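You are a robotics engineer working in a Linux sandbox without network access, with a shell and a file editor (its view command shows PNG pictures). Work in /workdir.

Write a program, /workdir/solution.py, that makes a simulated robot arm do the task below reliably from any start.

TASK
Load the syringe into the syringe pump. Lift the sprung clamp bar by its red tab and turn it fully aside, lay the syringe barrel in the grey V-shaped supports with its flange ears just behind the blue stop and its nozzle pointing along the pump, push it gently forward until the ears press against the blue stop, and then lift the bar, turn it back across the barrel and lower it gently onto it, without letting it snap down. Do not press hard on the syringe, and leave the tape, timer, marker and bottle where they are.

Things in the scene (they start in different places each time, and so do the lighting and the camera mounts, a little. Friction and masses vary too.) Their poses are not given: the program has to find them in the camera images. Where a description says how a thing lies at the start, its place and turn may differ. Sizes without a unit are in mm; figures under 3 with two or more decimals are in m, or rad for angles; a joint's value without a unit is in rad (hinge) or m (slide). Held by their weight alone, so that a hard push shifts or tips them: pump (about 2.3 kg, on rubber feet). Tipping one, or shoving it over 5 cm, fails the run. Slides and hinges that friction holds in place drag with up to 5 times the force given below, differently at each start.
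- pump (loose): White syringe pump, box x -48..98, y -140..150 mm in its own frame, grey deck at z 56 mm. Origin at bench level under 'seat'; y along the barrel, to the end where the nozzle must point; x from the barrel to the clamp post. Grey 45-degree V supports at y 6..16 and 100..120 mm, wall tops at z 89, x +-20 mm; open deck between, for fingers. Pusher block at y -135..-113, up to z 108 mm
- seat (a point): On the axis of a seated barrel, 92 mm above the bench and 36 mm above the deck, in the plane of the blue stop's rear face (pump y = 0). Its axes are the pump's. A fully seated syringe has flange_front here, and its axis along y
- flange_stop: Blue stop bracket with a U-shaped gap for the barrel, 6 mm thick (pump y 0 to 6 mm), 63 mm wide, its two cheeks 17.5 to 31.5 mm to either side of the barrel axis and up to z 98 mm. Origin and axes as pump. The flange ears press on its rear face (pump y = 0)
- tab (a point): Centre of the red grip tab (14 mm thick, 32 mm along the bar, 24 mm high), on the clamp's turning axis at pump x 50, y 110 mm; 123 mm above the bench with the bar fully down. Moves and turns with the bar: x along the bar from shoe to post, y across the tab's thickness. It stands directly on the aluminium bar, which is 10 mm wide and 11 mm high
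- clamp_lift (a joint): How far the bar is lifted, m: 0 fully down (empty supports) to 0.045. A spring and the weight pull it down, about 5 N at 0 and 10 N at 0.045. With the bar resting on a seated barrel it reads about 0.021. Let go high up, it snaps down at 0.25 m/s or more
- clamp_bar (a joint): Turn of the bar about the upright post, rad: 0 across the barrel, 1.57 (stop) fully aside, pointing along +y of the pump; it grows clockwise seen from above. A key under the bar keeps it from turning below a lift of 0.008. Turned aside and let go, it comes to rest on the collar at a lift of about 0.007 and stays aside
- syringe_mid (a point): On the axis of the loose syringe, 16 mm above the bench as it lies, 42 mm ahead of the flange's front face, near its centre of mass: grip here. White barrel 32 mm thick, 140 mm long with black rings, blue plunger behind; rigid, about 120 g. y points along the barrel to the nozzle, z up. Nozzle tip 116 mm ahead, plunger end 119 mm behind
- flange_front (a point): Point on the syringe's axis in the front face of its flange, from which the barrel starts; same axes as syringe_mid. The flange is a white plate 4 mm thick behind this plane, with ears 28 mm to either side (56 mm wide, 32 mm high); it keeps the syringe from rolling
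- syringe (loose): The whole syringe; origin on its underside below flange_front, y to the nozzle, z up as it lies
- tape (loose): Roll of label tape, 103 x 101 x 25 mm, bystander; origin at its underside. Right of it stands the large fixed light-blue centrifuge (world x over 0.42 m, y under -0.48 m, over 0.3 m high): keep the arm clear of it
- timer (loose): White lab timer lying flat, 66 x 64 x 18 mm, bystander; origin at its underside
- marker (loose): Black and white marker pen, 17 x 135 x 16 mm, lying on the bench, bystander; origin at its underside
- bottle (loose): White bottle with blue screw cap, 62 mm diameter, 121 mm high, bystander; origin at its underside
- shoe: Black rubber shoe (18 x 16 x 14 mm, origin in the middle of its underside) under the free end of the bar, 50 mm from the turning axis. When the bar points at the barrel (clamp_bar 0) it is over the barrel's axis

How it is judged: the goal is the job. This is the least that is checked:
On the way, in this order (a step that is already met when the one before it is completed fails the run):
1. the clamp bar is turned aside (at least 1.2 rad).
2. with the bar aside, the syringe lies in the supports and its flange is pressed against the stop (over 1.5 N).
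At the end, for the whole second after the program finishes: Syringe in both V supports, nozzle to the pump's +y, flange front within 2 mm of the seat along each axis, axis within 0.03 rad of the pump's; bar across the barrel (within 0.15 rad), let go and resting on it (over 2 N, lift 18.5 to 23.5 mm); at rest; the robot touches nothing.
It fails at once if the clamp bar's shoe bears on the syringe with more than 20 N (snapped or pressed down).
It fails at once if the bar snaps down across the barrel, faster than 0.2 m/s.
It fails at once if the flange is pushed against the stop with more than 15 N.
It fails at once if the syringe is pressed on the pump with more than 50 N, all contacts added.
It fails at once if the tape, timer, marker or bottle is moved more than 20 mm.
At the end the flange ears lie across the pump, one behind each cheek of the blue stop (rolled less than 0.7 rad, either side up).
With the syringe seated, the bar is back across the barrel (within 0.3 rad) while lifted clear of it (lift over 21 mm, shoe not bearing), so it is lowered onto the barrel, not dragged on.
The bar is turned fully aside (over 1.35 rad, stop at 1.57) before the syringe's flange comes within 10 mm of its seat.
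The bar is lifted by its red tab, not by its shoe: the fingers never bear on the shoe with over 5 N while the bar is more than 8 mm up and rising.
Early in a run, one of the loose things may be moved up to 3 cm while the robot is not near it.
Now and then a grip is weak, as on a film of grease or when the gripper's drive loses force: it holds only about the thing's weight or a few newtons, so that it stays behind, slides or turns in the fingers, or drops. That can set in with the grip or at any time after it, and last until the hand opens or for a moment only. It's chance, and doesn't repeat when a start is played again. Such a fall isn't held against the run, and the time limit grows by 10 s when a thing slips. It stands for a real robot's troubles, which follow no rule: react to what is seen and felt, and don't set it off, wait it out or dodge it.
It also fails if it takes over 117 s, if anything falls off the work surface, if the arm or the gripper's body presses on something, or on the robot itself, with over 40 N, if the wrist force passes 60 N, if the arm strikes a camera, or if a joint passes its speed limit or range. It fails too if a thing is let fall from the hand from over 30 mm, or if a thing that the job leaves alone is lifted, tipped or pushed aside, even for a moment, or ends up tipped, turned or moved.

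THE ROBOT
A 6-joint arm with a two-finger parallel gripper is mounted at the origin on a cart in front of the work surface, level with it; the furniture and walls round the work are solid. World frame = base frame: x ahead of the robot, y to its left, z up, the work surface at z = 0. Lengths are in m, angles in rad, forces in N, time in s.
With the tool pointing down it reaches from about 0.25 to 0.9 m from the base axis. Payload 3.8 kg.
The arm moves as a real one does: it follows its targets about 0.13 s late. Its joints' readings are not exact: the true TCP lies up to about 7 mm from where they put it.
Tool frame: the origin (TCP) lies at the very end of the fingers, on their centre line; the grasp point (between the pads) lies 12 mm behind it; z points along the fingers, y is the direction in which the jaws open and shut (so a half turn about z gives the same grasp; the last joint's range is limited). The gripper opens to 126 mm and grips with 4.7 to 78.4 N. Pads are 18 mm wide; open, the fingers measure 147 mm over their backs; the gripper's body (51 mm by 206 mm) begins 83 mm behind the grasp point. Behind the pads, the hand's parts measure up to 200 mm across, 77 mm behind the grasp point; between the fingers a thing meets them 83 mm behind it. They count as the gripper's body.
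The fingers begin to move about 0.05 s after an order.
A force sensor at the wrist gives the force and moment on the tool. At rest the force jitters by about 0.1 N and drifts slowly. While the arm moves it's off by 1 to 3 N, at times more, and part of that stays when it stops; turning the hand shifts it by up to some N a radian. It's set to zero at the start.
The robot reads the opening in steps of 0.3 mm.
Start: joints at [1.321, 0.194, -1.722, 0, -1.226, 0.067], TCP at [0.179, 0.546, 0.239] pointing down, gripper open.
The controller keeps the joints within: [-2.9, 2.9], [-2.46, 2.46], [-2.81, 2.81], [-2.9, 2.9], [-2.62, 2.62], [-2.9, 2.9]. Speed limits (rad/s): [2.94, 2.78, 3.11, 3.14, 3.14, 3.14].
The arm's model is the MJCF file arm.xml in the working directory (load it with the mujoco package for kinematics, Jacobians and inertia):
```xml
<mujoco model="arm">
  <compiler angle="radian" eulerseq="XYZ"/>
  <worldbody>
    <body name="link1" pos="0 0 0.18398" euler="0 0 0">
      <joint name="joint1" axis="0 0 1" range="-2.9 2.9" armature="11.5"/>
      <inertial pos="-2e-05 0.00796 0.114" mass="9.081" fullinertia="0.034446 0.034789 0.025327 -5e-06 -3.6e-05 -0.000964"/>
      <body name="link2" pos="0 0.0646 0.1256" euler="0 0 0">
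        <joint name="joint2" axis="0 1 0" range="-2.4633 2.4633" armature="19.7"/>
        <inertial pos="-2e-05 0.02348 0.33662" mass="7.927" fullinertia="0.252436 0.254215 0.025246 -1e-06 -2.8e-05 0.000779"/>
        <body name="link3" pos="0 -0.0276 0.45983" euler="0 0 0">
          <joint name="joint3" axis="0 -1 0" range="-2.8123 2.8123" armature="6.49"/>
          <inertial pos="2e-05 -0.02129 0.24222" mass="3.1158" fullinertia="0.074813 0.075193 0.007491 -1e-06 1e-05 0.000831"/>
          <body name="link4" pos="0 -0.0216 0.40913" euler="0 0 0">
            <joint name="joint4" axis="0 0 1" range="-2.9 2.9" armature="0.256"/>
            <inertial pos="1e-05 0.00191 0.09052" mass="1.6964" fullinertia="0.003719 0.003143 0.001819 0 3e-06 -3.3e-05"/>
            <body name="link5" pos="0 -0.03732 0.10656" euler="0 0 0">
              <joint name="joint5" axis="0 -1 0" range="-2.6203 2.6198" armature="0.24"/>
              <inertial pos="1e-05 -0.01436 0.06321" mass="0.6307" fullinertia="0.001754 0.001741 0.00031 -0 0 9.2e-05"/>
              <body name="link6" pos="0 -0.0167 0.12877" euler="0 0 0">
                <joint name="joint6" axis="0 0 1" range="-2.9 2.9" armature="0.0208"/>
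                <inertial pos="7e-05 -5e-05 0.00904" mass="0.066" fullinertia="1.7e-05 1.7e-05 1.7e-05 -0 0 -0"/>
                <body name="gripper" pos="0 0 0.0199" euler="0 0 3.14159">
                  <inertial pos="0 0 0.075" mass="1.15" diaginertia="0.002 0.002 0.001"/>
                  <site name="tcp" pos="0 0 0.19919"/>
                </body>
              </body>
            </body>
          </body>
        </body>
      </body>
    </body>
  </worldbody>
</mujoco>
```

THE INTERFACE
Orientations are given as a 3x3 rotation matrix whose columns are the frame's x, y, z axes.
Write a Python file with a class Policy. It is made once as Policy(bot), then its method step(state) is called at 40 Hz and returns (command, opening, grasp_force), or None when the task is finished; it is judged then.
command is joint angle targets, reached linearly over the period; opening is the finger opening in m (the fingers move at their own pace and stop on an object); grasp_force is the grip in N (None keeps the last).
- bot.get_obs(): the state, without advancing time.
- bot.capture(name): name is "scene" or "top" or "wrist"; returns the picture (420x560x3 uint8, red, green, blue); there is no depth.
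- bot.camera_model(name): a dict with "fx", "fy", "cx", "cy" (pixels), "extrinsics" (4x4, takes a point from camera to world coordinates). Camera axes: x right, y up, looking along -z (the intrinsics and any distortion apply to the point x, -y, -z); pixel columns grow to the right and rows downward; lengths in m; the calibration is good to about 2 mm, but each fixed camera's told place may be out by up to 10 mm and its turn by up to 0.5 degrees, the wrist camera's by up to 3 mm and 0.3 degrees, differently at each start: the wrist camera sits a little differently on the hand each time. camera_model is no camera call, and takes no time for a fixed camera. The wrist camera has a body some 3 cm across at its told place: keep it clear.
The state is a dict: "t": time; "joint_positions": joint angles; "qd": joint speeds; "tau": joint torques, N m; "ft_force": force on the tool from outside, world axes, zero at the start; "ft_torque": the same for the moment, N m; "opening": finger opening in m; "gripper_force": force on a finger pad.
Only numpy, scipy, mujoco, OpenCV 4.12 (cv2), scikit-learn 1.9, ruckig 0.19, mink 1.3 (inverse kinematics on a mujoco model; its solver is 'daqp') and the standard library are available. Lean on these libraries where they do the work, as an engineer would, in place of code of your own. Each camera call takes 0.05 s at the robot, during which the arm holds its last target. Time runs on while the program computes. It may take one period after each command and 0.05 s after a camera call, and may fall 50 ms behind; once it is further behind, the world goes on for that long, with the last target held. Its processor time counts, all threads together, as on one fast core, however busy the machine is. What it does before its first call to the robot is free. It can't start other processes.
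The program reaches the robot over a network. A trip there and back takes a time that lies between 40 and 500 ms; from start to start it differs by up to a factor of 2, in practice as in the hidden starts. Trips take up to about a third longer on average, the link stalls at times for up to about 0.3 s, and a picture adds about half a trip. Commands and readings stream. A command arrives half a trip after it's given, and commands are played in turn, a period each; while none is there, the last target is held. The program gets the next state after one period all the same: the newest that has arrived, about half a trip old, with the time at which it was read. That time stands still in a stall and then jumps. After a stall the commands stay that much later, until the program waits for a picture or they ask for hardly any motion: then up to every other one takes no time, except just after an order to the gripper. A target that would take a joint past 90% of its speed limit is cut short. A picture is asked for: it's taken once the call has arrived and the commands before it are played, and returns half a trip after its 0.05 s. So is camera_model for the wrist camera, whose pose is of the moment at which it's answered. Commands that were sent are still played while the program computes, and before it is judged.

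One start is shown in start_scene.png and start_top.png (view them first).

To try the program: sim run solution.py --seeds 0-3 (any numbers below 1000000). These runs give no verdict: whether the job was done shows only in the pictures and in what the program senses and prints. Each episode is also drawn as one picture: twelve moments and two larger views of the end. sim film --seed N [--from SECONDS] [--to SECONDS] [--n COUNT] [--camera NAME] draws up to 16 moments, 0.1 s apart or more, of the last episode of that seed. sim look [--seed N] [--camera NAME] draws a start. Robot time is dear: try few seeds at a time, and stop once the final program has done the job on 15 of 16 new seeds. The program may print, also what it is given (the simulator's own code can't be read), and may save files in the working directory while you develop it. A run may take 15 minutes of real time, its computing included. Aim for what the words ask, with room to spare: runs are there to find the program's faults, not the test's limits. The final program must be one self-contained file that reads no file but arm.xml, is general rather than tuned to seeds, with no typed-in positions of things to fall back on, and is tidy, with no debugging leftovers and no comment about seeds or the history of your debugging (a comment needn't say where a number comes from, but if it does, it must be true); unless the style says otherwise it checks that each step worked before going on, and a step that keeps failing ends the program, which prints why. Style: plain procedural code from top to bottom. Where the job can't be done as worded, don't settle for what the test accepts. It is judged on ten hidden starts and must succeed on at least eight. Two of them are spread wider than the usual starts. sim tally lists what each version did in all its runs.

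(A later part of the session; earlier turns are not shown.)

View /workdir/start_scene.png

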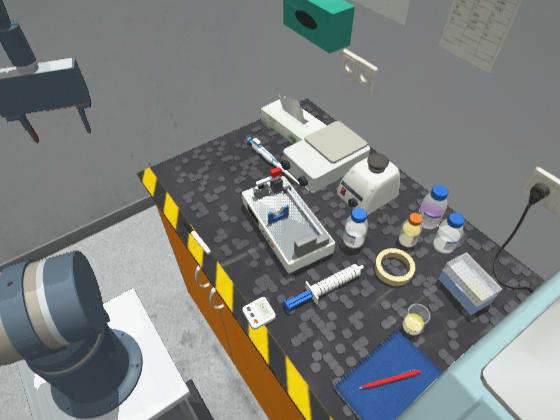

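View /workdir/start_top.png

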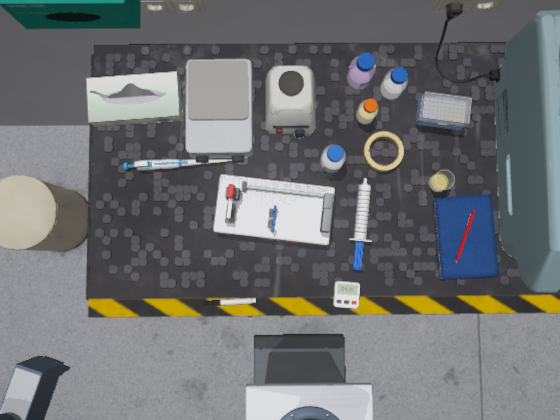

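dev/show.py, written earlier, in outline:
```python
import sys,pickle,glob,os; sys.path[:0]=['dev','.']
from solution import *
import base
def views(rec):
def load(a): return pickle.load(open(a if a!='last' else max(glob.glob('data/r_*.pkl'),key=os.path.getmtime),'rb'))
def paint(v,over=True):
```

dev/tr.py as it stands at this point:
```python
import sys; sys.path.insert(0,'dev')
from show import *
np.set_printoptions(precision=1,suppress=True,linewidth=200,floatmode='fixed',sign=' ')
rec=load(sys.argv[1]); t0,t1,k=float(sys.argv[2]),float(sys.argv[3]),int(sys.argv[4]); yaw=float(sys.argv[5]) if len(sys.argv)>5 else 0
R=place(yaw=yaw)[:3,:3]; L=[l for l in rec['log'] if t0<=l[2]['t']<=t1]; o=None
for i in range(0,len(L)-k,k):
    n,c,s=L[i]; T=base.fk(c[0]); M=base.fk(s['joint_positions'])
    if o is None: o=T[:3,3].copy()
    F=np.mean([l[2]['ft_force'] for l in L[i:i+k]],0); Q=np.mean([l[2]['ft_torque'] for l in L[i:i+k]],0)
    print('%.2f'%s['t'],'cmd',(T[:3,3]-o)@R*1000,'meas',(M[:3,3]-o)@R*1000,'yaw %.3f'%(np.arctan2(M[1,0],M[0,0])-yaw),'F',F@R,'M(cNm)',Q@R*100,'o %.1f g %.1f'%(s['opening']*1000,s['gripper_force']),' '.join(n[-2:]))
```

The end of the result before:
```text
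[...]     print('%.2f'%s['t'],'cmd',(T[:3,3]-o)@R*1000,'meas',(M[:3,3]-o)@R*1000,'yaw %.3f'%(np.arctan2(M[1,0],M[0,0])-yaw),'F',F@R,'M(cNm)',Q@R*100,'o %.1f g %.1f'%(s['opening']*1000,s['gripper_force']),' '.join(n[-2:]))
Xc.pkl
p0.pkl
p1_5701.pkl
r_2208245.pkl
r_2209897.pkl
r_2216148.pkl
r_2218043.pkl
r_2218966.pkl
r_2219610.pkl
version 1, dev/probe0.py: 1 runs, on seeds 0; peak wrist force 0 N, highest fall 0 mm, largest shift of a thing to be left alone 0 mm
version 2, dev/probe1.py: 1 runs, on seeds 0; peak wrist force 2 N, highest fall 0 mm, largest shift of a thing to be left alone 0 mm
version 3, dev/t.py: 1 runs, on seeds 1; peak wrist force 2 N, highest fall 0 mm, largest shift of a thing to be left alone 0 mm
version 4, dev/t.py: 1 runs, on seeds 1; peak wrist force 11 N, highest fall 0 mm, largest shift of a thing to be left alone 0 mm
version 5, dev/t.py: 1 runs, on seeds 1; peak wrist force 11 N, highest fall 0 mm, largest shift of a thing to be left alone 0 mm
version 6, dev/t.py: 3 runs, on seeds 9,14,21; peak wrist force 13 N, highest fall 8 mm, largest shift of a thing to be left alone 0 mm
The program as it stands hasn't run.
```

```bash
cd /workdir && python - <<'E'
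import sys; sys.path.insert(0,'dev')
from show import *
for f in ('2219610','2218966','2218043','2216148'):
    rec=load(f'data/r_{f}.pkl'); last=None
    print(f)
    for n,c,s in rec['log']:
        k=tuple(n[1:3])
        if k!=last and any('swing_bar' in x for x in n): print('  %.2f'%s['t'],n[1:])
        last=k
E
```

```text
2219610
  2.64 ['open_bar:683', 'swing_bar:645', 'grip_tab:622', 'move:508', 'command:468']
  6.33 ['open_bar:683', 'swing_bar:646', 'wrist_view:567', 'hold:475']
  6.36 ['open_bar:683', 'swing_bar:655', 'move:508', 'command:468']
  7.42 ['open_bar:683', 'swing_bar:656', 'slip:642', 'wrist_view:567', 'hold:475']
  7.97 ['open_bar:683', 'swing_bar:659', 'move:508', 'command:468']
  10.59 ['open_bar:683', 'swing_bar:660', 'slip:642', 'wrist_view:567', 'hold:475']
  11.14 ['open_bar:683', 'swing_bar:667', 'move:508', 'command:468']
  11.91 ['open_bar:683', 'swing_bar:668', 'settle:492', 'wait_until:484', 'hold:475']
  13.61 ['open_bar:683', 'swing_bar:670', 'creep:538', 'command:468']
  19.98 ['open_bar:683', 'swing_bar:672', 'open_fingers:545', 'wait_until:484', 'hold:475']
  20.38 ['open_bar:683', 'swing_bar:674', 'inspect:593', 'look_at_pump:585', 'rise:563', 'move:508', 'command:468']
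  54.62 ['close_bar:917', 'swing_bar:645', 'grip_tab:622', 'move:508', 'command:468']
  57.98 ['close_bar:917', 'swing_bar:646', 'wrist_view:567', 'hold:475']
  58.00 ['close_bar:917', 'swing_bar:655', 'move:508', 'command:468']
  59.24 ['close_bar:917', 'swing_bar:656', 'slip:642', 'wrist_view:567', 'hold:475']
  59.79 ['close_bar:917', 'swing_bar:659', 'move:508', 'command:468']
  62.42 ['close_bar:917', 'swing_bar:660', 'slip:642', 'wrist_view:567', 'hold:475']
  62.98 ['close_bar:917', 'swing_bar:667', 'move:508', 'command:468']
  63.77 ['close_bar:917', 'swing_bar:668', 'settle:492', 'wait_until:484', 'hold:475']
  65.47 ['close_bar:917', 'swing_bar:670', 'creep:538', 'command:468']
  76.27 ['close_bar:917', 'swing_bar:672', 'open_fingers:545', 'wait_until:484', 'hold:475']
  76.70 ['close_bar:917', 'swing_bar:674', 'inspect:593', 'look_at_pump:585', 'rise:563', 'move:508', 'command:468']
2218966
  2.96 ['open_bar:683', 'swing_bar:645', 'grip_tab:622', 'move:508', 'command:468']
  6.83 ['open_bar:683', 'swing_bar:646', 'wrist_view:567', 'hold:475']
  6.86 ['open_bar:683', 'swing_bar:655', 'move:508', 'command:468']
  8.03 ['open_bar:683', 'swing_bar:656', 'slip:642', 'wrist_view:567', 'hold:475']
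  8.58 ['open_bar:683', 'swing_bar:668', 'settle:493', 'hold:475']
  9.21 ['open_bar:683', 'swing_bar:670', 'creep:538', 'command:468']
  25.90 ['open_bar:683', 'swing_bar:672', 'open_fingers:545', 'wait_until:484', 'hold:475']
  26.38 ['open_bar:683', 'swing_bar:674', 'inspect:593', 'look_at_pump:585', 'rise:563', 'move:508', 'command:468']
  28.43 ['open_bar:683', 'swing_bar:645', 'grip_tab:622', 'move:508', 'command:468']
  32.30 ['open_bar:683', 'swing_bar:646', 'wrist_view:567', 'hold:475']
  32.33 ['open_bar:683', 'swing_bar:655', 'move:508', 'command:468']
  33.49 ['open_bar:683', 'swing_bar:656', 'slip:642', 'wrist_view:567', 'hold:475']
  34.05 ['open_bar:683', 'swing_bar:659', 'move:508', 'command:468']
  36.79 ['open_bar:683', 'swing_bar:660', 'slip:642', 'wrist_view:567', 'hold:475']
  37.34 ['open_bar:683', 'swing_bar:667', 'move:508', 'command:468']
  38.22 ['open_bar:683', 'swing_bar:668', 'settle:492', 'wait_until:484', 'hold:475']
  38.87 ['open_bar:683', 'swing_bar:670', 'creep:538', 'command:468']
  41.17 ['open_bar:683', 'swing_bar:672', 'open_fingers:545', 'wait_until:484', 'hold:475']
  41.64 ['open_bar:683', 'swing_bar:674', 'inspect:593', 'look_at_pump:585', 'rise:563', 'move:508', 'command:468']
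  83.79 ['close_bar:917', 'swing_bar:645', 'grip_tab:622', 'move:508', 'command:468']
  87.49 ['close_bar:917', 'swing_bar:646', 'wrist_view:567', 'hold:475']
  87.52 ['close_bar:917', 'swing_bar:655', 'move:508', 'command:468']
  88.87 ['close_bar:917', 'swing_bar:656', 'slip:642', 'wrist_view:567', 'hold:475']
  89.42 ['close_bar:917', 'swing_bar:659', 'move:508', 'command:468']
  92.16 ['close_bar:917', 'swing_bar:660', 'slip:642', 'wrist_view:567', 'hold:475']
  92.71 ['close_bar:917', 'swing_bar:667', 'move:508', 'command:468']
  93.60 ['close_bar:917', 'swing_bar:668', 'settle:492', 'wait_until:484', 'hold:475']
  95.31 ['close_bar:917', 'swing_bar:670', 'creep:538', 'command:468']
  105.56 ['close_bar:917', 'swing_bar:672', 'open_fingers:545', 'wait_until:484', 'hold:475']
  106.03 ['close_bar:917', 'swing_bar:674', 'inspect:593', 'look_at_pump:585', 'rise:563', 'move:508', 'command:468']
2218043
  2.82 ['open_bar:683', 'swing_bar:645', 'grip_tab:622', 'move:508', 'command:468']
  6.37 ['open_bar:683', 'swing_bar:646', 'wrist_view:567', 'hold:475']
  6.40 ['open_bar:683', 'swing_bar:655', 'move:508', 'command:468']
  7.42 ['open_bar:683', 'swing_bar:656', 'slip:642', 'wrist_view:567', 'hold:475']
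  7.97 ['open_bar:683', 'swing_bar:668', 'settle:493', 'hold:475']
  8.43 ['open_bar:683', 'swing_bar:670', 'creep:538', 'command:468']
  21.78 ['open_bar:683', 'swing_bar:672', 'open_fingers:545', 'wait_until:484', 'hold:475']
  22.15 ['open_bar:683', 'swing_bar:674', 'inspect:593', 'look_at_pump:585', 'rise:563', 'move:508', 'command:468']
  24.23 ['open_bar:683', 'swing_bar:645', 'grip_tab:622', 'move:508', 'command:468']
  27.80 ['open_bar:683', 'swing_bar:646', 'wrist_view:567', 'hold:475']
  27.82 ['open_bar:683', 'swing_bar:655', 'move:508', 'command:468']
  28.85 ['open_bar:683', 'swing_bar:656', 'slip:642', 'wrist_view:567', 'hold:475']
  29.40 ['open_bar:683', 'swing_bar:659', 'move:508', 'command:468']
  31.93 ['open_bar:683', 'swing_bar:660', 'slip:642', 'wrist_view:567', 'hold:475']
  32.47 ['open_bar:683', 'swing_bar:667', 'move:508', 'command:468']
  33.19 ['open_bar:683', 'swing_bar:668', 'settle:492', 'wait_until:484', 'hold:475']
  33.85 ['open_bar:683', 'swing_bar:670', 'creep:538', 'command:468']
  36.94 ['open_bar:683', 'swing_bar:672', 'open_fingers:545', 'wait_until:484', 'hold:475']
  37.33 ['open_bar:683', 'swing_bar:674', 'inspect:593', 'look_at_pump:585', 'rise:563', 'move:508', 'command:468']
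  71.43 ['close_bar:917', 'swing_bar:645', 'grip_tab:622', 'move:508', 'command:468']
  74.71 ['close_bar:917', 'swing_bar:646', 'wrist_view:567', 'hold:475']
  74.73 ['close_bar:917', 'swing_bar:655', 'move:508', 'command:468']
  75.92 ['close_bar:917', 'swing_bar:656', 'slip:642', 'wrist_view:567', 'hold:475']
  76.47 ['close_bar:917', 'swing_bar:659', 'move:508', 'command:468']
  79.03 ['close_bar:917', 'swing_bar:660', 'slip:642', 'wrist_view:567', 'hold:475']
  79.59 ['close_bar:917', 'swing_bar:667', 'move:508', 'command:468']
  80.33 ['close_bar:917', 'swing_bar:668', 'settle:492', 'wait_until:484', 'hold:475']
  81.19 ['close_bar:917', 'swing_bar:670', 'creep:538', 'command:468']
  84.57 ['close_bar:917', 'swing_bar:672', 'open_fingers:545', 'wait_until:484', 'hold:475']
  84.93 ['close_bar:917', 'swing_bar:674', 'inspect:593', 'look_at_pump:585', 'rise:563', 'move:508', 'command:468']
2216148
  2.82 ['open_bar:654', 'swing_bar:621', 'move:497', 'command:457']
  4.17 ['open_bar:654', 'swing_bar:622', 'descend:508', 'hold:464']
  5.89 ['open_bar:654', 'swing_bar:623', 'settle:481', 'wait_until:473', 'hold:464']
  6.17 ['open_bar:654', 'swing_bar:624', 'close_fingers:540', 'wait_until:473', 'hold:464']
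  6.72 ['open_bar:654', 'swing_bar:625', 'wrist_view:555', 'hold:464']
  6.74 ['open_bar:654', 'swing_bar:629', 'move:497', 'command:457']
  7.88 ['open_bar:654', 'swing_bar:630', 'slip:615', 'wrist_view:555', 'hold:464']
  8.43 ['open_bar:654', 'swing_bar:634', 'move:497', 'command:457']
  11.15 ['open_bar:654', 'swing_bar:635', 'slip:615', 'wrist_view:555', 'hold:464']
  11.70 ['open_bar:654', 'swing_bar:643', 'move:497', 'command:457']
  12.65 ['open_bar:654', 'swing_bar:644', 'settle:481', 'wait_until:473', 'hold:464']
  13.47 ['open_bar:654', 'swing_bar:646', 'creep:527', 'command:457']
  15.80 ['open_bar:654', 'swing_bar:647', 'open_fingers:534', 'wait_until:473', 'hold:464']
  50.47 ['close_bar:875', 'swing_bar:621', 'move:497', 'command:457']
  51.57 ['close_bar:875', 'swing_bar:622', 'descend:508', 'hold:464']
  53.24 ['close_bar:875', 'swing_bar:623', 'settle:481', 'wait_until:473', 'hold:464']
  53.54 ['close_bar:875', 'swing_bar:624', 'close_fingers:540', 'wait_until:473', 'hold:464']
  54.12 ['close_bar:875', 'swing_bar:625', 'wrist_view:555', 'hold:464']
  54.13 ['close_bar:875', 'swing_bar:629', 'move:497', 'command:457']
  55.38 ['close_bar:875', 'swing_bar:630', 'slip:615', 'wrist_view:555', 'hold:464']
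  55.93 ['close_bar:875', 'swing_bar:634', 'move:497', 'command:457']
  58.67 ['close_bar:875', 'swing_bar:635', 'slip:615', 'wrist_view:555', 'hold:464']
  59.23 ['close_bar:875', 'swing_bar:643', 'move:497', 'command:457']
  60.18 ['close_bar:875', 'swing_bar:644', 'settle:481', 'wait_until:473', 'hold:464']
  61.30 ['close_bar:875', 'swing_bar:646', 'creep:527', 'command:457']
  62.90 ['close_bar:875', 'swing_bar:647', 'open_fingers:534', 'wait_until:473', 'hold:464']
```

```bash
cd /workdir && python dev/tr.py data/r_2219610.pkl 57 77.2 10 | cut -c1-190; echo; python dev/tr.py data/r_2218043.pkl 78.5 85.2 8 | cut -c1-190
```

```bash
cd /workdir && python dev/tr.py data/r_2218966.pkl 86.5 106.5 12 | cut -c1-190
```

```text
57.00 cmd [ 0.0  0.0  0.0] meas [-0.6  0.1  3.9] yaw -1.470 F [-0.8 -0.2 -0.1] M(cNm) [-0.5 -1.9  0.9] o 36.0 g 0.0 move:508 command:468
57.25 cmd [ 0.0  0.0  0.0] meas [-0.1  0.4  0.9] yaw -1.470 F [-0.9 -0.4 -0.2] M(cNm) [-0.1 -1.2  0.9] o 36.0 g 0.0 wait_until:484 hold:475
57.50 cmd [ 0.0  0.0  0.0] meas [-0.3  0.2 -0.2] yaw -1.470 F [-0.8 -0.5 -0.1] M(cNm) [-0.2 -1.5  0.7] o 36.0 g 0.0 wait_until:484 hold:475
57.75 cmd [ 0.0  0.0  0.0] meas [-0.3  0.3 -0.2] yaw -1.470 F [ 0.4 -1.5 -0.4] M(cNm) [-25.5 -30.6   8.0] o 34.3 g 0.0 wait_until:484 hold:475
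58.00 cmd [ 0.0  0.0  0.0] meas [ 0.0  0.4 -0.2] yaw -1.470 F [ 1.1 -2.8 -0.6] M(cNm) [-55.9 -52.8  16.1] o 13.8 g 29.9 move:508 command:468
58.57 cmd [-0.0 -0.0  8.2] meas [ 0.0  0.4 -0.2] yaw -1.470 F [ 2.2 -2.3 -1.1] M(cNm) [-43.7 -76.1  16.1] o 13.8 g 29.9 move:508 command:468
58.82 cmd [-0.0 -0.0 18.2] meas [-0.5  0.1 -0.1] yaw -1.470 F [ 5.3  3.8 -7.8] M(cNm) [  87.6 -159.7   27.2] o 13.8 g 29.9 move:508 command:468
59.07 cmd [-0.0 -0.0 28.2] meas [-2.0 -0.5  7.0] yaw -1.470 F [ 4.4  4.0 -9.2] M(cNm) [  95.9 -140.1   29.9] o 13.8 g 30.1 move:508 command:468
59.32 cmd [ 0.0 -0.0 30.8] meas [-2.1 -0.5 16.9] yaw -1.469 F [ 3.4  3.7 -9.5] M(cNm) [  88.9 -127.0   29.9] o 13.8 g 30.1 wrist_view:567 hold:475
59.56 cmd [ 0.0 -0.0 30.8] meas [-2.0 -0.5 22.8] yaw -1.469 F [ 3.4  3.8 -9.1] M(cNm) [  89.1 -125.1   30.1] o 13.8 g 30.1 wrist_view:567 hold:475
60.13 cmd [  0.0   0.0  30.8] meas [-2.1 -0.5 22.9] yaw -1.470 F [ 3.5  3.8 -9.0] M(cNm) [  90.0 -128.2   29.6] o 13.8 g 30.1 move:508 command:468
60.38 cmd [ 0.0 -0.0 30.8] meas [-2.0 -0.5 22.9] yaw -1.470 F [ 3.2  3.6 -9.0] M(cNm) [  80.6 -126.1   11.4] o 13.8 g 30.1 move:508 command:468
60.63 cmd [ 0.0 -0.0 30.8] meas [-2.1 -0.6 22.9] yaw -1.412 F [ 1.8  2.8 -8.7] M(cNm) [  68.3 -107.8   -6.6] o 13.8 g 30.0 move:508 command:468
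60.88 cmd [ 0.0 -0.0 30.8] meas [-2.1 -0.6 22.9] yaw -1.228 F [ 2.2  3.2 -8.6] M(cNm) [  74.2 -112.2   -6.3] o 13.8 g 30.0 move:508 command:468
61.13 cmd [ 0.0 -0.0 30.8] meas [-2.2 -0.6 22.9] yaw -1.028 F [ 2.1  2.6 -8.7] M(cNm) [  76.1 -114.6   -6.4] o 13.8 g 30.0 move:508 command:468
61.38 cmd [  0.0   0.0  30.8] meas [-2.3 -0.6 22.8] yaw -0.828 F [ 1.7  2.2 -8.8] M(cNm) [  68.7 -103.5   -6.6] o 13.8 g 29.9 move:508 command:468
61.63 cmd [  0.0   0.0  30.8] meas [-2.3 -0.7 22.8] yaw -0.628 F [ 1.4  1.1 -8.8] M(cNm) [ 56.7 -95.4  -6.0] o 13.8 g 29.9 move:508 command:468
61.88 cmd [  0.0   0.0  30.8] meas [-2.3 -0.7 22.8] yaw -0.428 F [ 1.8  1.0 -8.8] M(cNm) [  54.4 -114.7   -6.1] o 13.8 g 29.9 move:508 command:468
62.13 cmd [  0.0   0.0  30.8] meas [-2.4 -0.7 22.9] yaw -0.228 F [ 2.0  0.6 -8.8] M(cNm) [  36.3 -107.5   -6.2] o 13.8 g 29.8 move:508 command:468
62.38 cmd [  0.0   0.0  30.8] meas [-2.4 -0.8 22.8] yaw -0.029 F [ 1.8 -1.0 -9.0] M(cNm) [ 10.3 -95.5  -4.8] o 13.8 g 30.0 move:508 command:468
62.62 cmd [  0.0   0.0  30.8] meas [-2.6 -0.9 22.9] yaw 0.098 F [  1.5  -0.9 -10.0] M(cNm) [  1.6 -88.3  -5.4] o 13.8 g 30.0 wrist_view:567 hold:475
62.88 cmd [  0.0   0.0  30.8] meas [-2.3 -0.7 27.8] yaw 0.114 F [ -3.8  -4.3 -10.0] M(cNm) [-74.4  43.1  -5.3] o 13.8 g 30.0 wrist_view:567 hold:475
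63.45 cmd [-0.0 -0.0 26.3] meas [-2.1 -0.6 29.4] yaw 0.115 F [ -4.9  -4.9 -10.0] M(cNm) [-89.5  69.4  -5.0] o 13.8 g 30.0 move:508 command:468
63.70 cmd [ 0.0 -0.0 17.3] meas [-2.1 -0.6 29.4] yaw 0.114 F [-5.4 -4.8 -9.5] M(cNm) [-91.5  88.1  -5.5] o 13.8 g 30.0 move:508 command:468
63.95 cmd [  0.0   0.0  17.3] meas [  0.9   0.8  28.5] yaw 0.115 F [-4.8 -3.9 -9.1] M(cNm) [-82.9  97.3  -5.4] o 13.8 g 30.0 wait_until:484 hold:475
64.19 cmd [  0.0   0.0  17.3] meas [  0.9   0.8  25.9] yaw 0.114 F [-4.7 -3.8 -9.0] M(cNm) [-81.1  93.6  -5.2] o 13.8 g 30.0 wait_until:484 hold:475
64.45 cmd [  0.0   0.0  17.3] meas [  0.9   0.8  25.8] yaw 0.114 F [-4.7 -3.8 -9.2] M(cNm) [-80.9  94.1  -5.1] o 13.8 g 30.0 wait_until:484 hold:475
64.70 cmd [  0.0   0.0  17.3] meas [  0.9   0.8  25.8] yaw 0.115 F [-4.7 -3.8 -9.1] M(cNm) [-80.9  94.1  -5.4] o 13.8 g 30.0 wait_until:484 hold:475
64.95 cmd [  0.0   0.0  17.3] meas [  0.9   0.8  25.8] yaw 0.114 F [-4.7 -3.8 -9.1] M(cNm) [-80.6  94.5  -5.2] o 13.8 g 30.0 wait_until:484 hold:475
65.19 cmd [  0.0   0.0  17.3] meas [  0.9   0.8  25.8] yaw 0.114 F [-4.7 -3.9 -9.1] M(cNm) [-81.1  94.1  -5.5] o 13.8 g 30.0 wait_until:484 hold:475
65.45 cmd [  0.0   0.0  17.3] meas [  0.9   0.8  25.8] yaw 0.115 F [-4.6 -3.8 -9.1] M(cNm) [-81.0  93.9  -5.5] o 13.8 g 30.0 settle:493 hold:475
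65.69 cmd [-0.0  0.0 17.0] meas [  0.9   0.8  25.8] yaw 0.114 F [-4.7 -3.8 -9.1] M(cNm) [-80.6  93.8  -5.2] o 13.8 g 30.0 creep:538 command:468
65.95 cmd [  0.0   0.0  16.7] meas [  0.9   0.8  25.8] yaw 0.114 F [-4.7 -3.9 -9.1] M(cNm) [-80.8  94.0  -5.7] o 13.8 g 30.0 creep:538 command:468
66.20 cmd [ 0.0 -0.0 16.5] meas [  0.9   0.8  25.8] yaw 0.114 F [-5.0 -3.9 -9.1] M(cNm) [-83.7  99.8  -5.6] o 13.8 g 30.0 creep:538 command:468
66.45 cmd [  0.0   0.0  16.2] meas [  1.0   0.9  25.8] yaw 0.114 F [-5.0 -4.1 -8.9] M(cNm) [-86.8 105.2  -5.0] o 13.8 g 30.0 creep:538 command:468
66.70 cmd [  0.0   0.0  15.9] meas [  0.9   0.8  25.4] yaw 0.114 F [-4.8 -4.2 -8.9] M(cNm) [-86.0 103.9  -5.3] o 13.8 g 30.0 creep:538 command:468
66.95 cmd [  0.0   0.0  15.6] meas [  0.9   0.8  24.7] yaw 0.114 F [-4.9 -4.1 -8.9] M(cNm) [-85.2 102.4  -4.9] o 13.8 g 30.0 creep:538 command:468
67.20 cmd [-0.0 -0.0 15.3] meas [  0.9   0.8  24.4] yaw 0.114 F [-5.3 -4.2 -8.9] M(cNm) [-90.1 110.7  -5.5] o 13.8 g 30.0 creep:538 command:468
67.45 cmd [  0.0   0.0  15.0] meas [  1.0   0.9  24.2] yaw 0.115 F [-5.3 -4.2 -8.8] M(cNm) [-91.0 112.8  -5.7] o 13.8 g 30.0 creep:538 command:468
67.70 cmd [  0.0   0.0  14.7] meas [  0.9   0.8  23.7] yaw 0.114 F [-4.7 -3.6 -8.8] M(cNm) [-82.9  97.2  -5.9] o 13.8 g 30.0 creep:538 command:468
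67.95 cmd [  0.0   0.0  14.4] meas [  0.9   0.8  23.4] yaw 0.115 F [-4.7 -3.7 -8.8] M(cNm) [-83.6  98.5  -5.6] o 13.8 g 30.0 creep:538 command:468
68.20 cmd [-0.0 -0.0 14.1] meas [  0.9   0.8  23.1] yaw 0.114 F [-4.6 -3.7 -8.8] M(cNm) [-83.8  98.7  -6.1] o 13.8 g 30.0 creep:538 command:468
68.45 cmd [  0.0   0.0  13.8] meas [  0.9   0.8  22.8] yaw 0.114 F [-4.6 -3.8 -8.8] M(cNm) [-83.6  99.1  -5.9] o 13.8 g 30.0 creep:538 command:468
68.70 cmd [ 0.0 -0.0 13.5] meas [  0.9   0.8  22.5] yaw 0.114 F [-4.6 -3.9 -8.7] M(cNm) [-84.2  99.2  -5.6] o 13.8 g 30.0 creep:538 command:468
68.95 cmd [  0.0   0.0  13.2] meas [  0.9   0.8  22.2] yaw 0.114 F [-4.5 -3.8 -8.8] M(cNm) [-83.9  99.4  -6.0] o 13.8 g 30.0 creep:538 command:468
69.20 cmd [  0.0   0.0  12.9] meas [  0.9   0.8  21.9] yaw 0.114 F [-4.8 -3.9 -8.7] M(cNm) [-83.8  99.8  -5.6] o 13.8 g 30.0 creep:538 command:468
69.45 cmd [ 0.0 -0.0 12.6] meas [  0.9   0.8  21.6] yaw 0.115 F [-4.8 -3.9 -8.7] M(cNm) [-84.0 100.1  -5.6] o 13.8 g 30.0 creep:538 command:468
69.70 cmd [  0.0   0.0  12.3] meas [  1.0   0.8  21.3] yaw 0.114 F [-4.9 -3.8 -8.6] M(cNm) [-84.1  99.9  -5.5] o 13.8 g 30.0 creep:538 command:468
69.95 cmd [ 0.0 -0.0 12.0] meas [  0.9   0.8  21.0] yaw 0.115 F [-4.9 -4.0 -8.6] M(cNm) [-84.2 100.8  -5.4] o 13.8 g 30.0 creep:538 command:468
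70.20 cmd [ 0.0 -0.0 11.7] meas [  0.9   0.8  20.7] yaw 0.115 F [-4.8 -4.0 -8.6] M(cNm) [-84.1 100.8  -5.3] o 13.8 g 30.0 creep:538 command:468
70.45 cmd [  0.0   0.0  11.4] meas [  0.9   0.9  20.4] yaw 0.115 F [-4.8 -4.0 -8.5] M(cNm) [-84.5 101.1  -5.4] o 13.8 g 30.0 creep:538 command:468
70.70 cmd [  0.0   0.0  11.1] meas [  1.0   0.8  20.1] yaw 0.114 F [-4.8 -4.0 -8.6] M(cNm) [-84.3 101.1  -5.3] o 13.8 g 30.0 creep:538 command:468
70.95 cmd [  0.0   0.0  10.8] meas [  1.0   0.8  19.8] yaw 0.114 F [-4.8 -4.0 -8.5] M(cNm) [-84.9 101.4  -5.4] o 13.8 g 30.0 creep:538 command:468
71.20 cmd [  0.0   0.0  10.5] meas [  1.0   0.9  19.5] yaw 0.115 F [-4.9 -4.1 -8.3] M(cNm) [-84.6 102.1  -5.0] o 13.8 g 30.0 creep:538 command:468
71.45 cmd [  0.0   0.0  10.2] meas [  1.0   0.8  19.2] yaw 0.114 F [-5.0 -3.9 -8.2] M(cNm) [-84.4 102.2  -5.2] o 13.8 g 30.0 creep:538 command:468
71.70 cmd [-0.0 -0.0  9.9] meas [  1.0   0.8  18.9] yaw 0.115 F [-5.2 -3.9 -8.2] M(cNm) [-84.8 102.6  -5.3] o 13.8 g 30.0 creep:538 command:468
71.95 cmd [ 0.0  0.0  9.6] meas [  1.0   0.9  18.6] yaw 0.114 F [-5.2 -3.9 -8.3] M(cNm) [-84.9 102.3  -5.3] o 13.8 g 30.0 creep:538 command:468
72.20 cmd [ 0.0 -0.0  9.3] meas [  1.0   0.9  18.3] yaw 0.114 F [-5.2 -3.9 -8.3] M(cNm) [-85.2 102.7  -5.2] o 13.8 g 30.0 creep:538 command:468
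72.45 cmd [ 0.0  0.0  9.0] meas [  1.0   0.9  18.0] yaw 0.114 F [-5.1 -4.1 -8.4] M(cNm) [-84.9 102.5  -5.0] o 13.8 g 30.0 creep:538 command:468
72.70 cmd [ 0.0  0.0  8.7] meas [  1.0   0.9  17.7] yaw 0.114 F [-5.1 -4.1 -8.3] M(cNm) [-85.0 103.0  -5.3] o 13.8 g 30.0 creep:538 command:468
72.95 cmd [ 0.0  0.0  8.4] meas [  1.0   0.9  17.5] yaw 0.114 F [-5.1 -4.2 -8.3] M(cNm) [-85.2 103.4  -5.2] o 13.8 g 30.0 creep:538 command:468
73.20 cmd [ 0.0  0.0  8.1] meas [  1.0   0.9  17.1] yaw 0.114 F [-5.2 -4.2 -8.2] M(cNm) [-85.4 103.7  -4.8] o 13.8 g 30.0 creep:538 command:468
73.45 cmd [ 0.0  0.0  7.8] meas [  1.0   0.8  16.9] yaw 0.114 F [-5.2 -4.2 -8.2] M(cNm) [-85.2 104.0  -4.8] o 13.8 g 30.0 creep:538 command:468
73.69 cmd [-0.0  0.0  7.5] meas [  1.0   0.9  16.6] yaw 0.114 F [-5.3 -4.1 -8.2] M(cNm) [-85.6 103.7  -5.1] o 13.8 g 30.0 creep:538 command:468
73.95 cmd [-0.0  0.0  7.2] meas [  1.0   0.9  16.3] yaw 0.114 F [-5.3 -4.1 -8.2] M(cNm) [-86.1 104.2  -5.2] o 13.8 g 30.0 creep:538 command:468
74.20 cmd [ 0.0 -0.0  6.9] meas [  1.0   0.9  16.0] yaw 0.114 F [-5.1 -4.1 -8.2] M(cNm) [-86.0 104.4  -5.3] o 13.8 g 30.0 creep:538 command:468
74.45 cmd [ 0.0  0.0  6.6] meas [  1.0   0.9  15.7] yaw 0.115 F [-5.0 -4.2 -8.2] M(cNm) [-86.1 105.0  -4.9] o 13.8 g 30.0 creep:538 command:468
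74.70 cmd [ 0.0  0.0  6.3] meas [  1.0   0.9  15.4] yaw 0.114 F [-5.1 -4.2 -8.1] M(cNm) [-86.4 105.3  -5.5] o 13.8 g 30.0 creep:538 command:468
74.94 cmd [ 0.0  0.0  6.0] meas [  1.0   0.9  15.1] yaw 0.114 F [-5.0 -4.2 -7.9] M(cNm) [-86.3 105.7  -5.6] o 13.8 g 30.0 creep:538 command:468
75.20 cmd [ 0.0  0.0  5.7] meas [  1.0   0.9  14.8] yaw 0.115 F [-5.1 -4.2 -7.8] M(cNm) [-86.3 105.8  -5.0] o 13.8 g 30.0 creep:538 command:468
75.45 cmd [ 0.0  0.0  5.4] meas [  1.0   0.9  14.5] yaw 0.114 F [-5.1 -4.1 -7.7] M(cNm) [-86.3 106.2  -5.1] o 13.8 g 30.0 creep:538 command:468
75.70 cmd [ 0.0  0.0  5.1] meas [  1.0   0.9  14.2] yaw 0.114 F [-5.2 -4.1 -7.6] M(cNm) [-86.4 106.8  -5.3] o 13.8 g 30.0 creep:538 command:468
75.95 cmd [ 0.0 -0.0  4.8] meas [  1.0   0.9  13.9] yaw 0.114 F [-5.2 -4.2 -7.1] M(cNm) [-87.1 108.3  -4.9] o 13.8 g 30.0 creep:538 command:468
76.20 cmd [ 0.0  0.0  4.5] meas [  1.0   0.9  13.7] yaw 0.115 F [-5.6 -4.4 -5.6] M(cNm) [-92.7 118.5  -5.3] o 13.8 g 30.0 creep:538 command:468
76.45 cmd [ 0.0  0.0  4.4] meas [  1.1   0.9  13.6] yaw 0.115 F [-2.5 -2.0 -1.8] M(cNm) [-32.5  40.8  -0.5] o 13.8 g 30.0 wait_until:484 hold:475
76.70 cmd [ 0.0  0.0  4.4] meas [  3.3   2.0  12.2] yaw 0.115 F [-0.9 -0.3 -0.6] M(cNm) [-0.2 -0.8  1.5] o 34.6 g 0.0 move:508 command:468
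76.95 cmd [-0.0 -0.0 26.0] meas [ 0.2  0.5  5.6] yaw 0.115 F [-0.3 -0.6 -0.3] M(cNm) [ 0.7 -2.5  1.8] o 36.0 g 0.0 move:508 command:468

78.52 cmd [ 0.0  0.0  0.0] meas [-0.4 -0.3 -0.1] yaw -0.367 F [ -2.4  -6.4 -10.3] M(cNm) [-141.5   16.0   -8.2] o 13.8 g 30.0 move:508 command:468
78.72 cmd [-0.0 -0.0  0.0] meas [-0.4 -0.3 -0.1] yaw -0.207 F [ -2.3  -5.7 -10.1] M(cNm) [-127.5   21.0   -8.4] o 13.8 g 30.0 move:508 command:468
78.92 cmd [ 0.0  0.0 -0.0] meas [-0.3 -0.5 -0.1] yaw -0.047 F [-2.0 -6.2 -9.8] M(cNm) [-144.8    4.5   -8.0] o 13.8 g 30.0 move:508 command:468
79.11 cmd [ 0.0 -0.0 -0.0] meas [-0.3 -0.5 -0.1] yaw 0.084 F [-1.4 -6.6 -9.4] M(cNm) [-144.5  -11.2   -7.1] o 13.8 g 30.0 wrist_view:567 hold:475
79.32 cmd [ 0.0 -0.0 -0.0] meas [-0.3 -0.5 -0.1] yaw 0.124 F [-1.3 -6.7 -9.4] M(cNm) [-152.7  -13.0   -8.7] o 13.8 g 30.0 wrist_view:567 hold:475
79.51 cmd [ 0.0 -0.0 -0.0] meas [-0.3 -0.5 -0.1] yaw 0.127 F [-1.2 -6.8 -9.5] M(cNm) [-153.0  -13.1  -10.8] o 13.8 g 30.0 wrist_view:567 hold:475
79.99 cmd [-0.0 -0.0 -3.4] meas [-0.3 -0.5 -0.1] yaw 0.127 F [-1.2 -6.8 -9.4] M(cNm) [-153.0  -13.0  -11.1] o 13.8 g 30.0 move:508 command:468
80.19 cmd [ -0.0  -0.0 -12.2] meas [-0.3 -0.5 -0.1] yaw 0.127 F [-3.4 -5.3 -9.2] M(cNm) [-118.7   38.5  -17.5] o 13.8 g 30.0 move:508 command:468
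80.38 cmd [ -0.0   0.0 -13.5] meas [ 2.4  0.5 -0.1] yaw 0.127 F [-5.3 -2.4 -8.2] M(cNm) [-63.5 106.5 -45.5] o 13.8 g 30.1 wait_until:484 hold:475
80.59 cmd [ -0.0   0.0 -13.5] meas [ 3.7  0.9 -3.9] yaw 0.127 F [-4.1 -1.8 -8.1] M(cNm) [-54.7  86.8 -47.9] o 13.8 g 30.2 wait_until:484 hold:475
80.78 cmd [ -0.0   0.0 -13.5] meas [ 3.6  0.9 -6.4] yaw 0.127 F [ 0.8 -0.2 -7.5] M(cNm) [-15.5 -26.1 -48.9] o 13.8 g 30.2 wait_until:484 hold:475
80.98 cmd [ -0.0   0.0 -13.5] meas [  2.9   0.6 -10.6] yaw 0.128 F [ 2.8  2.0 -7.9] M(cNm) [ 36.5 -80.7 -36.8] o 13.8 g 30.2 settle:493 hold:475
81.19 cmd [ -0.0  -0.0 -13.5] meas [  1.7   0.3 -12.6] yaw 0.129 F [ 3.1  2.2 -7.7] M(cNm) [ 49.1 -97.4 -23.6] o 13.8 g 30.0 creep:538 command:468
81.39 cmd [ -0.0   0.0 -13.8] meas [  1.2   0.1 -13.1] yaw 0.129 F [ 3.4  2.4 -7.6] M(cNm) [  51.4 -104.5  -19.6] o 13.8 g 30.0 creep:538 command:468
81.58 cmd [ -0.0  -0.0 -14.0] meas [  1.1   0.1 -13.5] yaw 0.129 F [ 3.7  2.5 -7.6] M(cNm) [  52.8 -111.5  -15.7] o 13.8 g 30.0 creep:538 command:468
81.78 cmd [  0.0   0.0 -14.3] meas [  0.8   0.0 -13.8] yaw 0.129 F [ 3.7  2.5 -7.5] M(cNm) [  54.5 -117.9  -12.2] o 13.8 g 30.0 creep:538 command:468
81.99 cmd [  0.0  -0.0 -14.5] meas [  0.7  -0.1 -14.1] yaw 0.130 F [ 3.9  2.4 -7.5] M(cNm) [  56.3 -122.9   -9.0] o 13.8 g 30.0 creep:538 command:468
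82.18 cmd [  0.0  -0.0 -14.7] meas [  0.5  -0.1 -14.3] yaw 0.130 F [ 4.0  2.4 -7.6] M(cNm) [  58.0 -127.0   -7.4] o 13.8 g 30.0 creep:538 command:468
82.39 cmd [ -0.0  -0.0 -15.0] meas [  0.4  -0.1 -14.6] yaw 0.130 F [ 4.3  2.5 -7.6] M(cNm) [  63.8 -131.6   -7.5] o 13.8 g 30.0 creep:538 command:468
82.59 cmd [ -0.0  -0.0 -15.2] meas [  0.2  -0.2 -14.8] yaw 0.130 F [ 4.4  2.5 -7.6] M(cNm) [  64.0 -136.0   -5.1] o 13.8 g 30.0 creep:538 command:468
82.79 cmd [ -0.0  -0.0 -15.5] meas [  0.1  -0.2 -15.0] yaw 0.130 F [ 4.2  2.5 -7.5] M(cNm) [  61.9 -131.9   -4.2] o 13.8 g 30.0 creep:538 command:468
82.98 cmd [ -0.0  -0.0 -15.7] meas [  0.1  -0.2 -15.2] yaw 0.130 F [ 4.4  2.7 -7.6] M(cNm) [  65.0 -135.8   -4.7] o 13.8 g 30.0 creep:538 command:468
83.18 cmd [  0.0   0.0 -15.9] meas [  0.0  -0.3 -15.3] yaw 0.130 F [ 4.6  2.9 -7.5] M(cNm) [  68.7 -137.7   -6.2] o 13.8 g 30.0 creep:538 command:468
83.38 cmd [  0.0   0.0 -16.2] meas [ -0.0  -0.3 -15.5] yaw 0.130 F [ 4.3  2.9 -7.6] M(cNm) [  69.4 -134.6   -2.5] o 13.8 g 30.0 creep:538 command:468
83.59 cmd [ -0.0   0.0 -16.4] meas [ -0.6  -0.4 -16.0] yaw 0.130 F [ 4.5  2.8 -7.5] M(cNm) [  70.8 -138.9    1.5] o 13.8 g 30.0 creep:538 command:468
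83.79 cmd [ -0.0  -0.0 -16.7] meas [ -0.7  -0.5 -16.3] yaw 0.130 F [ 5.0  3.1 -7.4] M(cNm) [  79.3 -145.3    2.9] o 13.8 g 30.0 creep:538 command:468
83.98 cmd [ -0.0  -0.0 -16.9] meas [ -0.7  -0.5 -16.4] yaw 0.130 F [ 4.6  2.9 -7.3] M(cNm) [  76.0 -134.3    0.8] o 13.8 g 30.0 creep:538 command:468
84.19 cmd [ -0.0   0.0 -17.1] meas [ -0.8  -0.5 -16.8] yaw 0.130 F [ 4.1  2.8 -7.0] M(cNm) [  72.6 -125.4    1.1] o 13.8 g 30.0 creep:538 command:468
84.38 cmd [ -0.0  -0.0 -17.4] meas [ -0.8  -0.5 -16.9] yaw 0.130 F [ 2.9  2.5 -5.5] M(cNm) [ 63.1 -98.1   1.1] o 13.8 g 30.0 creep:538 command:468
84.59 cmd [  0.0   0.0 -17.6] meas [ -0.6  -0.5 -17.1] yaw 0.130 F [ 0.4  1.6 -2.8] M(cNm) [ 39.6 -35.7   0.6] o 13.8 g 30.0 wait_until:484 hold:475
84.79 cmd [  0.0   0.0 -17.6] meas [ -0.6  -0.5 -17.3] yaw 0.130 F [-0.3 -0.2 -0.1] M(cNm) [-0.4 -0.0  0.6] o 16.5 g 0.0 wait_until:484 hold:475
84.98 cmd [ -0.0  -0.0 -17.0] meas [ -0.4  -0.4 -17.6] yaw 0.130 F [-0.2 -0.2  0.0] M(cNm) [ 0.6 -1.2  0.6] o 35.3 g 0.0 move:508 command:468
```

```text
86.51 cmd [ 0.0  0.0  0.0] meas [ 0.3  0.2  3.6] yaw -1.743 F [ 0.2 -0.2  0.3] M(cNm) [ 0.3 -1.0 -0.6] o 36.0 g 0.0 wait_until:484 hold:475
86.82 cmd [ 0.0  0.0  0.0] meas [-0.2  0.0 -0.2] yaw -1.743 F [ 0.0 -0.0  0.3] M(cNm) [ 0.8 -1.9 -0.4] o 36.0 g 0.0 settle:493 hold:475
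87.12 cmd [ 0.0  0.0  0.0] meas [-0.2  0.0 -0.2] yaw -1.743 F [ 0.4 -0.2  0.0] M(cNm) [ -3.7 -10.1   1.1] o 36.0 g 0.0 wait_until:484 hold:475
87.42 cmd [ 0.0  0.0  0.0] meas [ 0.3  0.1 -0.2] yaw -1.743 F [ 1.9 -3.2 -0.1] M(cNm) [-72.8 -54.4  15.1] o 13.8 g 30.0 close_fingers:552 hold:475
88.14 cmd [-0.0 -0.0  6.2] meas [ 0.3  0.1 -0.2] yaw -1.743 F [ 2.2 -3.1 -0.3] M(cNm) [-70.7 -58.8  15.6] o 13.8 g 30.0 move:508 command:468
88.44 cmd [-0.0 -0.0 18.2] meas [ 0.0  0.0 -0.2] yaw -1.743 F [ 6.9  2.5 -6.2] M(cNm) [  57.8 -182.2   26.2] o 13.8 g 30.0 move:508 command:468
88.73 cmd [-0.0 -0.0 29.9] meas [-2.3 -0.6  6.1] yaw -1.743 F [ 6.0  3.2 -8.8] M(cNm) [  82.8 -162.8   31.3] o 13.8 g 30.2 move:508 command:468
89.04 cmd [-0.0 -0.0 30.8] meas [-2.4 -0.6 18.3] yaw -1.743 F [ 5.2  2.8 -9.0] M(cNm) [  76.4 -145.6   31.5] o 13.8 g 30.2 wrist_view:567 hold:475
89.34 cmd [-0.0 -0.0 30.8] meas [-2.4 -0.6 23.0] yaw -1.743 F [ 5.1  3.1 -8.7] M(cNm) [  78.2 -149.1   32.1] o 13.8 g 30.2 wrist_view:567 hold:475
90.07 cmd [  0.0   0.0  30.8] meas [-2.4 -0.6 23.0] yaw -1.743 F [ 5.2  3.0 -8.7] M(cNm) [  74.3 -150.1   23.6] o 13.8 g 30.2 move:508 command:468
90.37 cmd [-0.0  0.0 30.8] meas [-2.4 -0.6 22.9] yaw -1.719 F [ 4.2  2.7 -8.1] M(cNm) [  58.5 -124.2  -12.0] o 13.8 g 30.1 move:508 command:468
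90.67 cmd [ 0.0 -0.0 30.8] meas [-2.6 -0.7 23.0] yaw -1.515 F [ 3.8  3.0 -8.1] M(cNm) [  71.4 -128.5  -12.6] o 13.8 g 30.1 move:508 command:468
90.97 cmd [-0.0 -0.0 30.8] meas [-2.7 -0.7 22.9] yaw -1.275 F [ 2.7  2.5 -8.0] M(cNm) [  70.0 -106.0  -12.2] o 13.8 g 30.1 move:508 command:468
91.27 cmd [-0.0 -0.0 30.8] meas [-2.8 -0.7 22.9] yaw -1.036 F [ 2.6  2.4 -8.3] M(cNm) [  69.9 -111.8  -12.0] o 13.8 g 30.1 move:508 command:468
91.57 cmd [-0.0 -0.0 30.8] meas [-2.8 -0.7 22.9] yaw -0.796 F [ 1.8  1.5 -8.4] M(cNm) [ 49.8 -93.0 -11.0] o 13.8 g 30.1 move:508 command:468
91.87 cmd [ 0.0 -0.0 30.8] meas [-3.0 -0.8 22.9] yaw -0.559 F [ 2.7  0.4 -8.5] M(cNm) [  32.6 -107.4  -11.0] o 13.8 g 30.0 move:508 command:468
92.16 cmd [ 0.0 -0.0 30.8] meas [-3.1 -0.8 22.9] yaw -0.329 F [ 2.3 -0.9 -8.7] M(cNm) [  3.8 -88.6  -9.7] o 13.8 g 30.0 wrist_view:567 hold:475
92.47 cmd [ 0.0 -0.0 30.8] meas [-3.2 -0.9 23.0] yaw -0.176 F [ 0.1 -2.3 -9.4] M(cNm) [-34.7 -27.2  -9.9] o 13.8 g 30.0 wrist_view:567 hold:475
93.18 cmd [-0.0 -0.0 30.2] meas [-2.7 -0.7 29.0] yaw -0.166 F [-4.9 -4.3 -9.1] M(cNm) [-80.1  78.8  -9.6] o 13.8 g 30.0 move:508 command:468
93.47 cmd [-0.0 -0.0 17.8] meas [-2.7 -0.7 29.0] yaw -0.166 F [-5.2 -4.2 -9.0] M(cNm) [-80.2  86.8  -9.4] o 13.8 g 30.0 move:508 command:468
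93.78 cmd [ 0.0 -0.0 17.3] meas [-0.5 -0.1 28.9] yaw -0.166 F [-4.6 -3.0 -8.0] M(cNm) [-64.6 101.3  -9.7] o 13.8 g 30.0 wait_until:484 hold:475
94.08 cmd [ 0.0 -0.0 17.3] meas [  0.6   0.2  25.2] yaw -0.166 F [-4.4 -3.1 -8.3] M(cNm) [-64.5 101.6  -9.2] o 13.8 g 30.0 wait_until:484 hold:475
94.38 cmd [ 0.0 -0.0 17.3] meas [  0.6   0.3  25.2] yaw -0.166 F [-4.4 -3.0 -8.2] M(cNm) [-64.7 102.4  -9.4] o 13.8 g 30.0 wait_until:484 hold:475
94.68 cmd [ 0.0 -0.0 17.3] meas [  0.6   0.3  25.2] yaw -0.166 F [-4.4 -3.1 -8.2] M(cNm) [-64.7 102.4  -9.3] o 13.8 g 30.0 wait_until:484 hold:475
94.98 cmd [ 0.0 -0.0 17.3] meas [  0.6   0.3  25.2] yaw -0.166 F [-4.5 -3.1 -8.3] M(cNm) [-64.5 102.1  -9.3] o 13.8 g 30.0 wait_until:484 hold:475
95.28 cmd [ 0.0 -0.0 17.3] meas [  0.6   0.3  25.2] yaw -0.166 F [-4.5 -3.0 -8.3] M(cNm) [-64.7 102.1  -9.2] o 13.8 g 30.0 settle:493 hold:475
95.58 cmd [ 0.0 -0.0 16.9] meas [  0.6   0.3  25.2] yaw -0.166 F [-4.5 -3.0 -8.3] M(cNm) [-64.9 102.4  -9.3] o 13.8 g 30.0 creep:538 command:468
95.88 cmd [ 0.0 -0.0 16.6] meas [  0.6   0.3  25.2] yaw -0.166 F [-4.5 -3.0 -8.2] M(cNm) [-64.7 102.0  -9.2] o 13.8 g 30.0 creep:538 command:468
96.18 cmd [ 0.0 -0.0 16.2] meas [  0.6   0.2  25.2] yaw -0.166 F [-4.8 -3.2 -8.2] M(cNm) [-69.3 112.7  -9.7] o 13.8 g 30.0 creep:538 command:468
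96.48 cmd [ 0.0 -0.0 15.8] meas [  0.6   0.3  24.8] yaw -0.166 F [-4.7 -2.9 -8.1] M(cNm) [-68.1 109.7 -10.0] o 13.8 g 30.0 creep:538 command:468
96.78 cmd [-0.0 -0.0 15.5] meas [  0.6   0.3  24.0] yaw -0.166 F [-4.8 -2.9 -8.0] M(cNm) [-68.9 114.5 -10.5] o 13.8 g 30.0 creep:538 command:468
97.08 cmd [-0.0 -0.0 15.1] meas [  0.7   0.3  23.7] yaw -0.166 F [-5.3 -3.1 -7.9] M(cNm) [-73.1 123.7 -10.7] o 13.8 g 30.0 creep:538 command:468
97.38 cmd [-0.0 -0.0 14.8] meas [  0.6   0.2  23.3] yaw -0.166 F [-4.4 -2.9 -7.8] M(cNm) [-65.5 105.7 -10.4] o 13.8 g 30.0 creep:538 command:468
97.67 cmd [ 0.0 -0.0 14.4] meas [  0.6   0.3  22.9] yaw -0.166 F [-4.4 -2.8 -7.8] M(cNm) [-66.1 106.2 -10.6] o 13.8 g 30.0 creep:538 command:468
97.98 cmd [-0.0 -0.0 14.0] meas [  0.6   0.2  22.5] yaw -0.166 F [-4.3 -2.9 -7.6] M(cNm) [-65.5 106.9 -10.7] o 13.8 g 30.0 creep:538 command:468
98.28 cmd [ 0.0 -0.0 13.7] meas [  0.6   0.3  22.2] yaw -0.166 F [-4.4 -2.9 -7.8] M(cNm) [-66.2 106.5 -10.3] o 13.8 g 30.0 creep:538 command:468
98.58 cmd [-0.0 -0.0 13.3] meas [  0.6   0.3  21.8] yaw -0.166 F [-4.4 -3.0 -7.8] M(cNm) [-65.9 106.7 -10.2] o 13.8 g 30.0 creep:538 command:468
98.88 cmd [-0.0 -0.0 13.0] meas [  0.6   0.3  21.4] yaw -0.166 F [-4.5 -2.9 -7.6] M(cNm) [-66.3 107.3 -10.0] o 13.8 g 30.0 creep:538 command:468
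99.18 cmd [ 0.0 -0.0 12.6] meas [  0.7   0.3  21.1] yaw -0.166 F [-4.4 -3.0 -7.5] M(cNm) [-66.3 107.7 -10.5] o 13.8 g 30.0 creep:538 command:468
99.48 cmd [ 0.0 -0.0 12.2] meas [  0.6   0.3  20.7] yaw -0.166 F [-4.6 -2.9 -7.6] M(cNm) [-66.9 107.4 -10.1] o 13.8 g 30.0 creep:538 command:468
99.78 cmd [-0.0 -0.0 11.9] meas [  0.6   0.3  20.3] yaw -0.166 F [-4.6 -2.9 -7.6] M(cNm) [-66.6 108.1 -10.7] o 13.8 g 30.0 creep:538 command:468
100.08 cmd [ 0.0 -0.0 11.5] meas [  0.6   0.3  20.0] yaw -0.166 F [-4.4 -2.9 -7.5] M(cNm) [-66.9 108.6 -10.4] o 13.8 g 30.0 creep:538 command:468
100.38 cmd [-0.0  0.0 11.2] meas [  0.6   0.3  19.6] yaw -0.166 F [-4.4 -3.0 -7.6] M(cNm) [-66.9 108.8 -10.5] o 13.8 g 30.0 creep:538 command:468
100.68 cmd [-0.0 -0.0 10.8] meas [  0.7   0.3  19.3] yaw -0.166 F [-4.5 -2.9 -7.5] M(cNm) [-66.8 109.1 -10.2] o 13.8 g 30.0 creep:538 command:468
100.98 cmd [-0.0 -0.0 10.4] meas [  0.6   0.3  18.9] yaw -0.166 F [-4.6 -2.8 -7.5] M(cNm) [-67.1 109.0 -10.3] o 13.8 g 30.0 creep:538 command:468
101.28 cmd [-0.0 -0.0 10.1] meas [  0.6   0.3  18.6] yaw -0.166 F [-4.4 -2.9 -7.5] M(cNm) [-67.7 109.5 -10.9] o 13.8 g 30.0 creep:538 command:468
101.58 cmd [-0.0 -0.0  9.7] meas [  0.7   0.3  18.2] yaw -0.166 F [-4.6 -2.8 -7.5] M(cNm) [-67.6 109.7 -10.6] o 13.8 g 30.0 creep:538 command:468
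101.88 cmd [ 0.0 -0.0  9.4] meas [  0.7   0.3  17.9] yaw -0.166 F [-4.6 -2.9 -7.5] M(cNm) [-67.6 109.9 -10.5] o 13.8 g 30.0 creep:538 command:468
102.18 cmd [-0.0 -0.0  9.0] meas [  0.7   0.3  17.5] yaw -0.166 F [-4.7 -2.9 -7.4] M(cNm) [-67.6 110.3 -10.3] o 13.8 g 30.0 creep:538 command:468
102.48 cmd [-0.0 -0.0  8.6] meas [  0.7   0.3  17.1] yaw -0.166 F [-4.7 -2.9 -7.3] M(cNm) [-67.7 110.3 -10.6] o 13.8 g 30.0 creep:538 command:468
102.78 cmd [ 0.0 -0.0  8.3] meas [  0.7   0.3  16.8] yaw -0.166 F [-4.5 -2.8 -7.3] M(cNm) [-67.7 111.1 -11.0] o 13.8 g 30.0 creep:538 command:468
103.08 cmd [-0.0 -0.0  7.9] meas [  0.7   0.3  16.4] yaw -0.166 F [-4.5 -2.9 -7.3] M(cNm) [-67.9 111.2 -10.7] o 13.8 g 30.0 creep:538 command:468
103.38 cmd [-0.0 -0.0  7.6] meas [  0.7   0.3  16.1] yaw -0.166 F [-4.6 -3.0 -7.3] M(cNm) [-68.0 111.4 -10.6] o 13.8 g 30.0 creep:538 command:468
103.68 cmd [-0.0 -0.0  7.2] meas [  0.7   0.3  15.7] yaw -0.166 F [-4.7 -3.0 -7.2] M(cNm) [-68.0 111.8 -10.3] o 13.8 g 30.0 creep:538 command:468
103.98 cmd [ 0.0 -0.0  6.8] meas [  0.7   0.3  15.4] yaw -0.166 F [-4.8 -2.9 -7.2] M(cNm) [-68.4 111.6 -10.3] o 13.8 g 30.0 creep:538 command:468
104.28 cmd [-0.0 -0.0  6.5] meas [  0.7   0.3  15.0] yaw -0.166 F [-4.8 -2.9 -7.2] M(cNm) [-68.4 111.8 -10.2] o 13.8 g 30.0 creep:538 command:468
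104.58 cmd [ 0.0 -0.0  6.1] meas [  0.7   0.3  14.6] yaw -0.166 F [-4.8 -2.9 -7.3] M(cNm) [-68.7 112.2 -10.1] o 13.8 g 30.0 creep:538 command:468
104.88 cmd [ 0.0 -0.0  5.8] meas [  0.7   0.3  14.3] yaw -0.166 F [-4.8 -2.9 -7.1] M(cNm) [-68.4 112.7 -10.3] o 13.8 g 30.0 creep:538 command:468
105.18 cmd [-0.0 -0.0  5.4] meas [  0.7   0.3  13.9] yaw -0.166 F [-4.9 -2.9 -6.5] M(cNm) [-68.9 115.6 -10.9] o 13.8 g 30.0 creep:538 command:468
105.48 cmd [-0.0 -0.0  5.0] meas [  0.7   0.3  13.7] yaw -0.166 F [-5.3 -3.2 -4.5] M(cNm) [-74.7 127.7 -10.6] o 13.8 g 30.0 creep:538 command:468
105.78 cmd [ 0.0 -0.0  5.0] meas [  0.8   0.3  13.6] yaw -0.166 F [-1.5 -1.3 -0.9] M(cNm) [-25.8  46.2  -3.5] o 13.8 g 30.0 wait_until:484 hold:475
106.08 cmd [-0.0 -0.0  5.5] meas [  2.8   0.9  11.0] yaw -0.165 F [ 0.8 -0.6 -0.1] M(cNm) [ 0.6  1.1 -0.5] o 35.3 g 0.0 move:508 command:468
```

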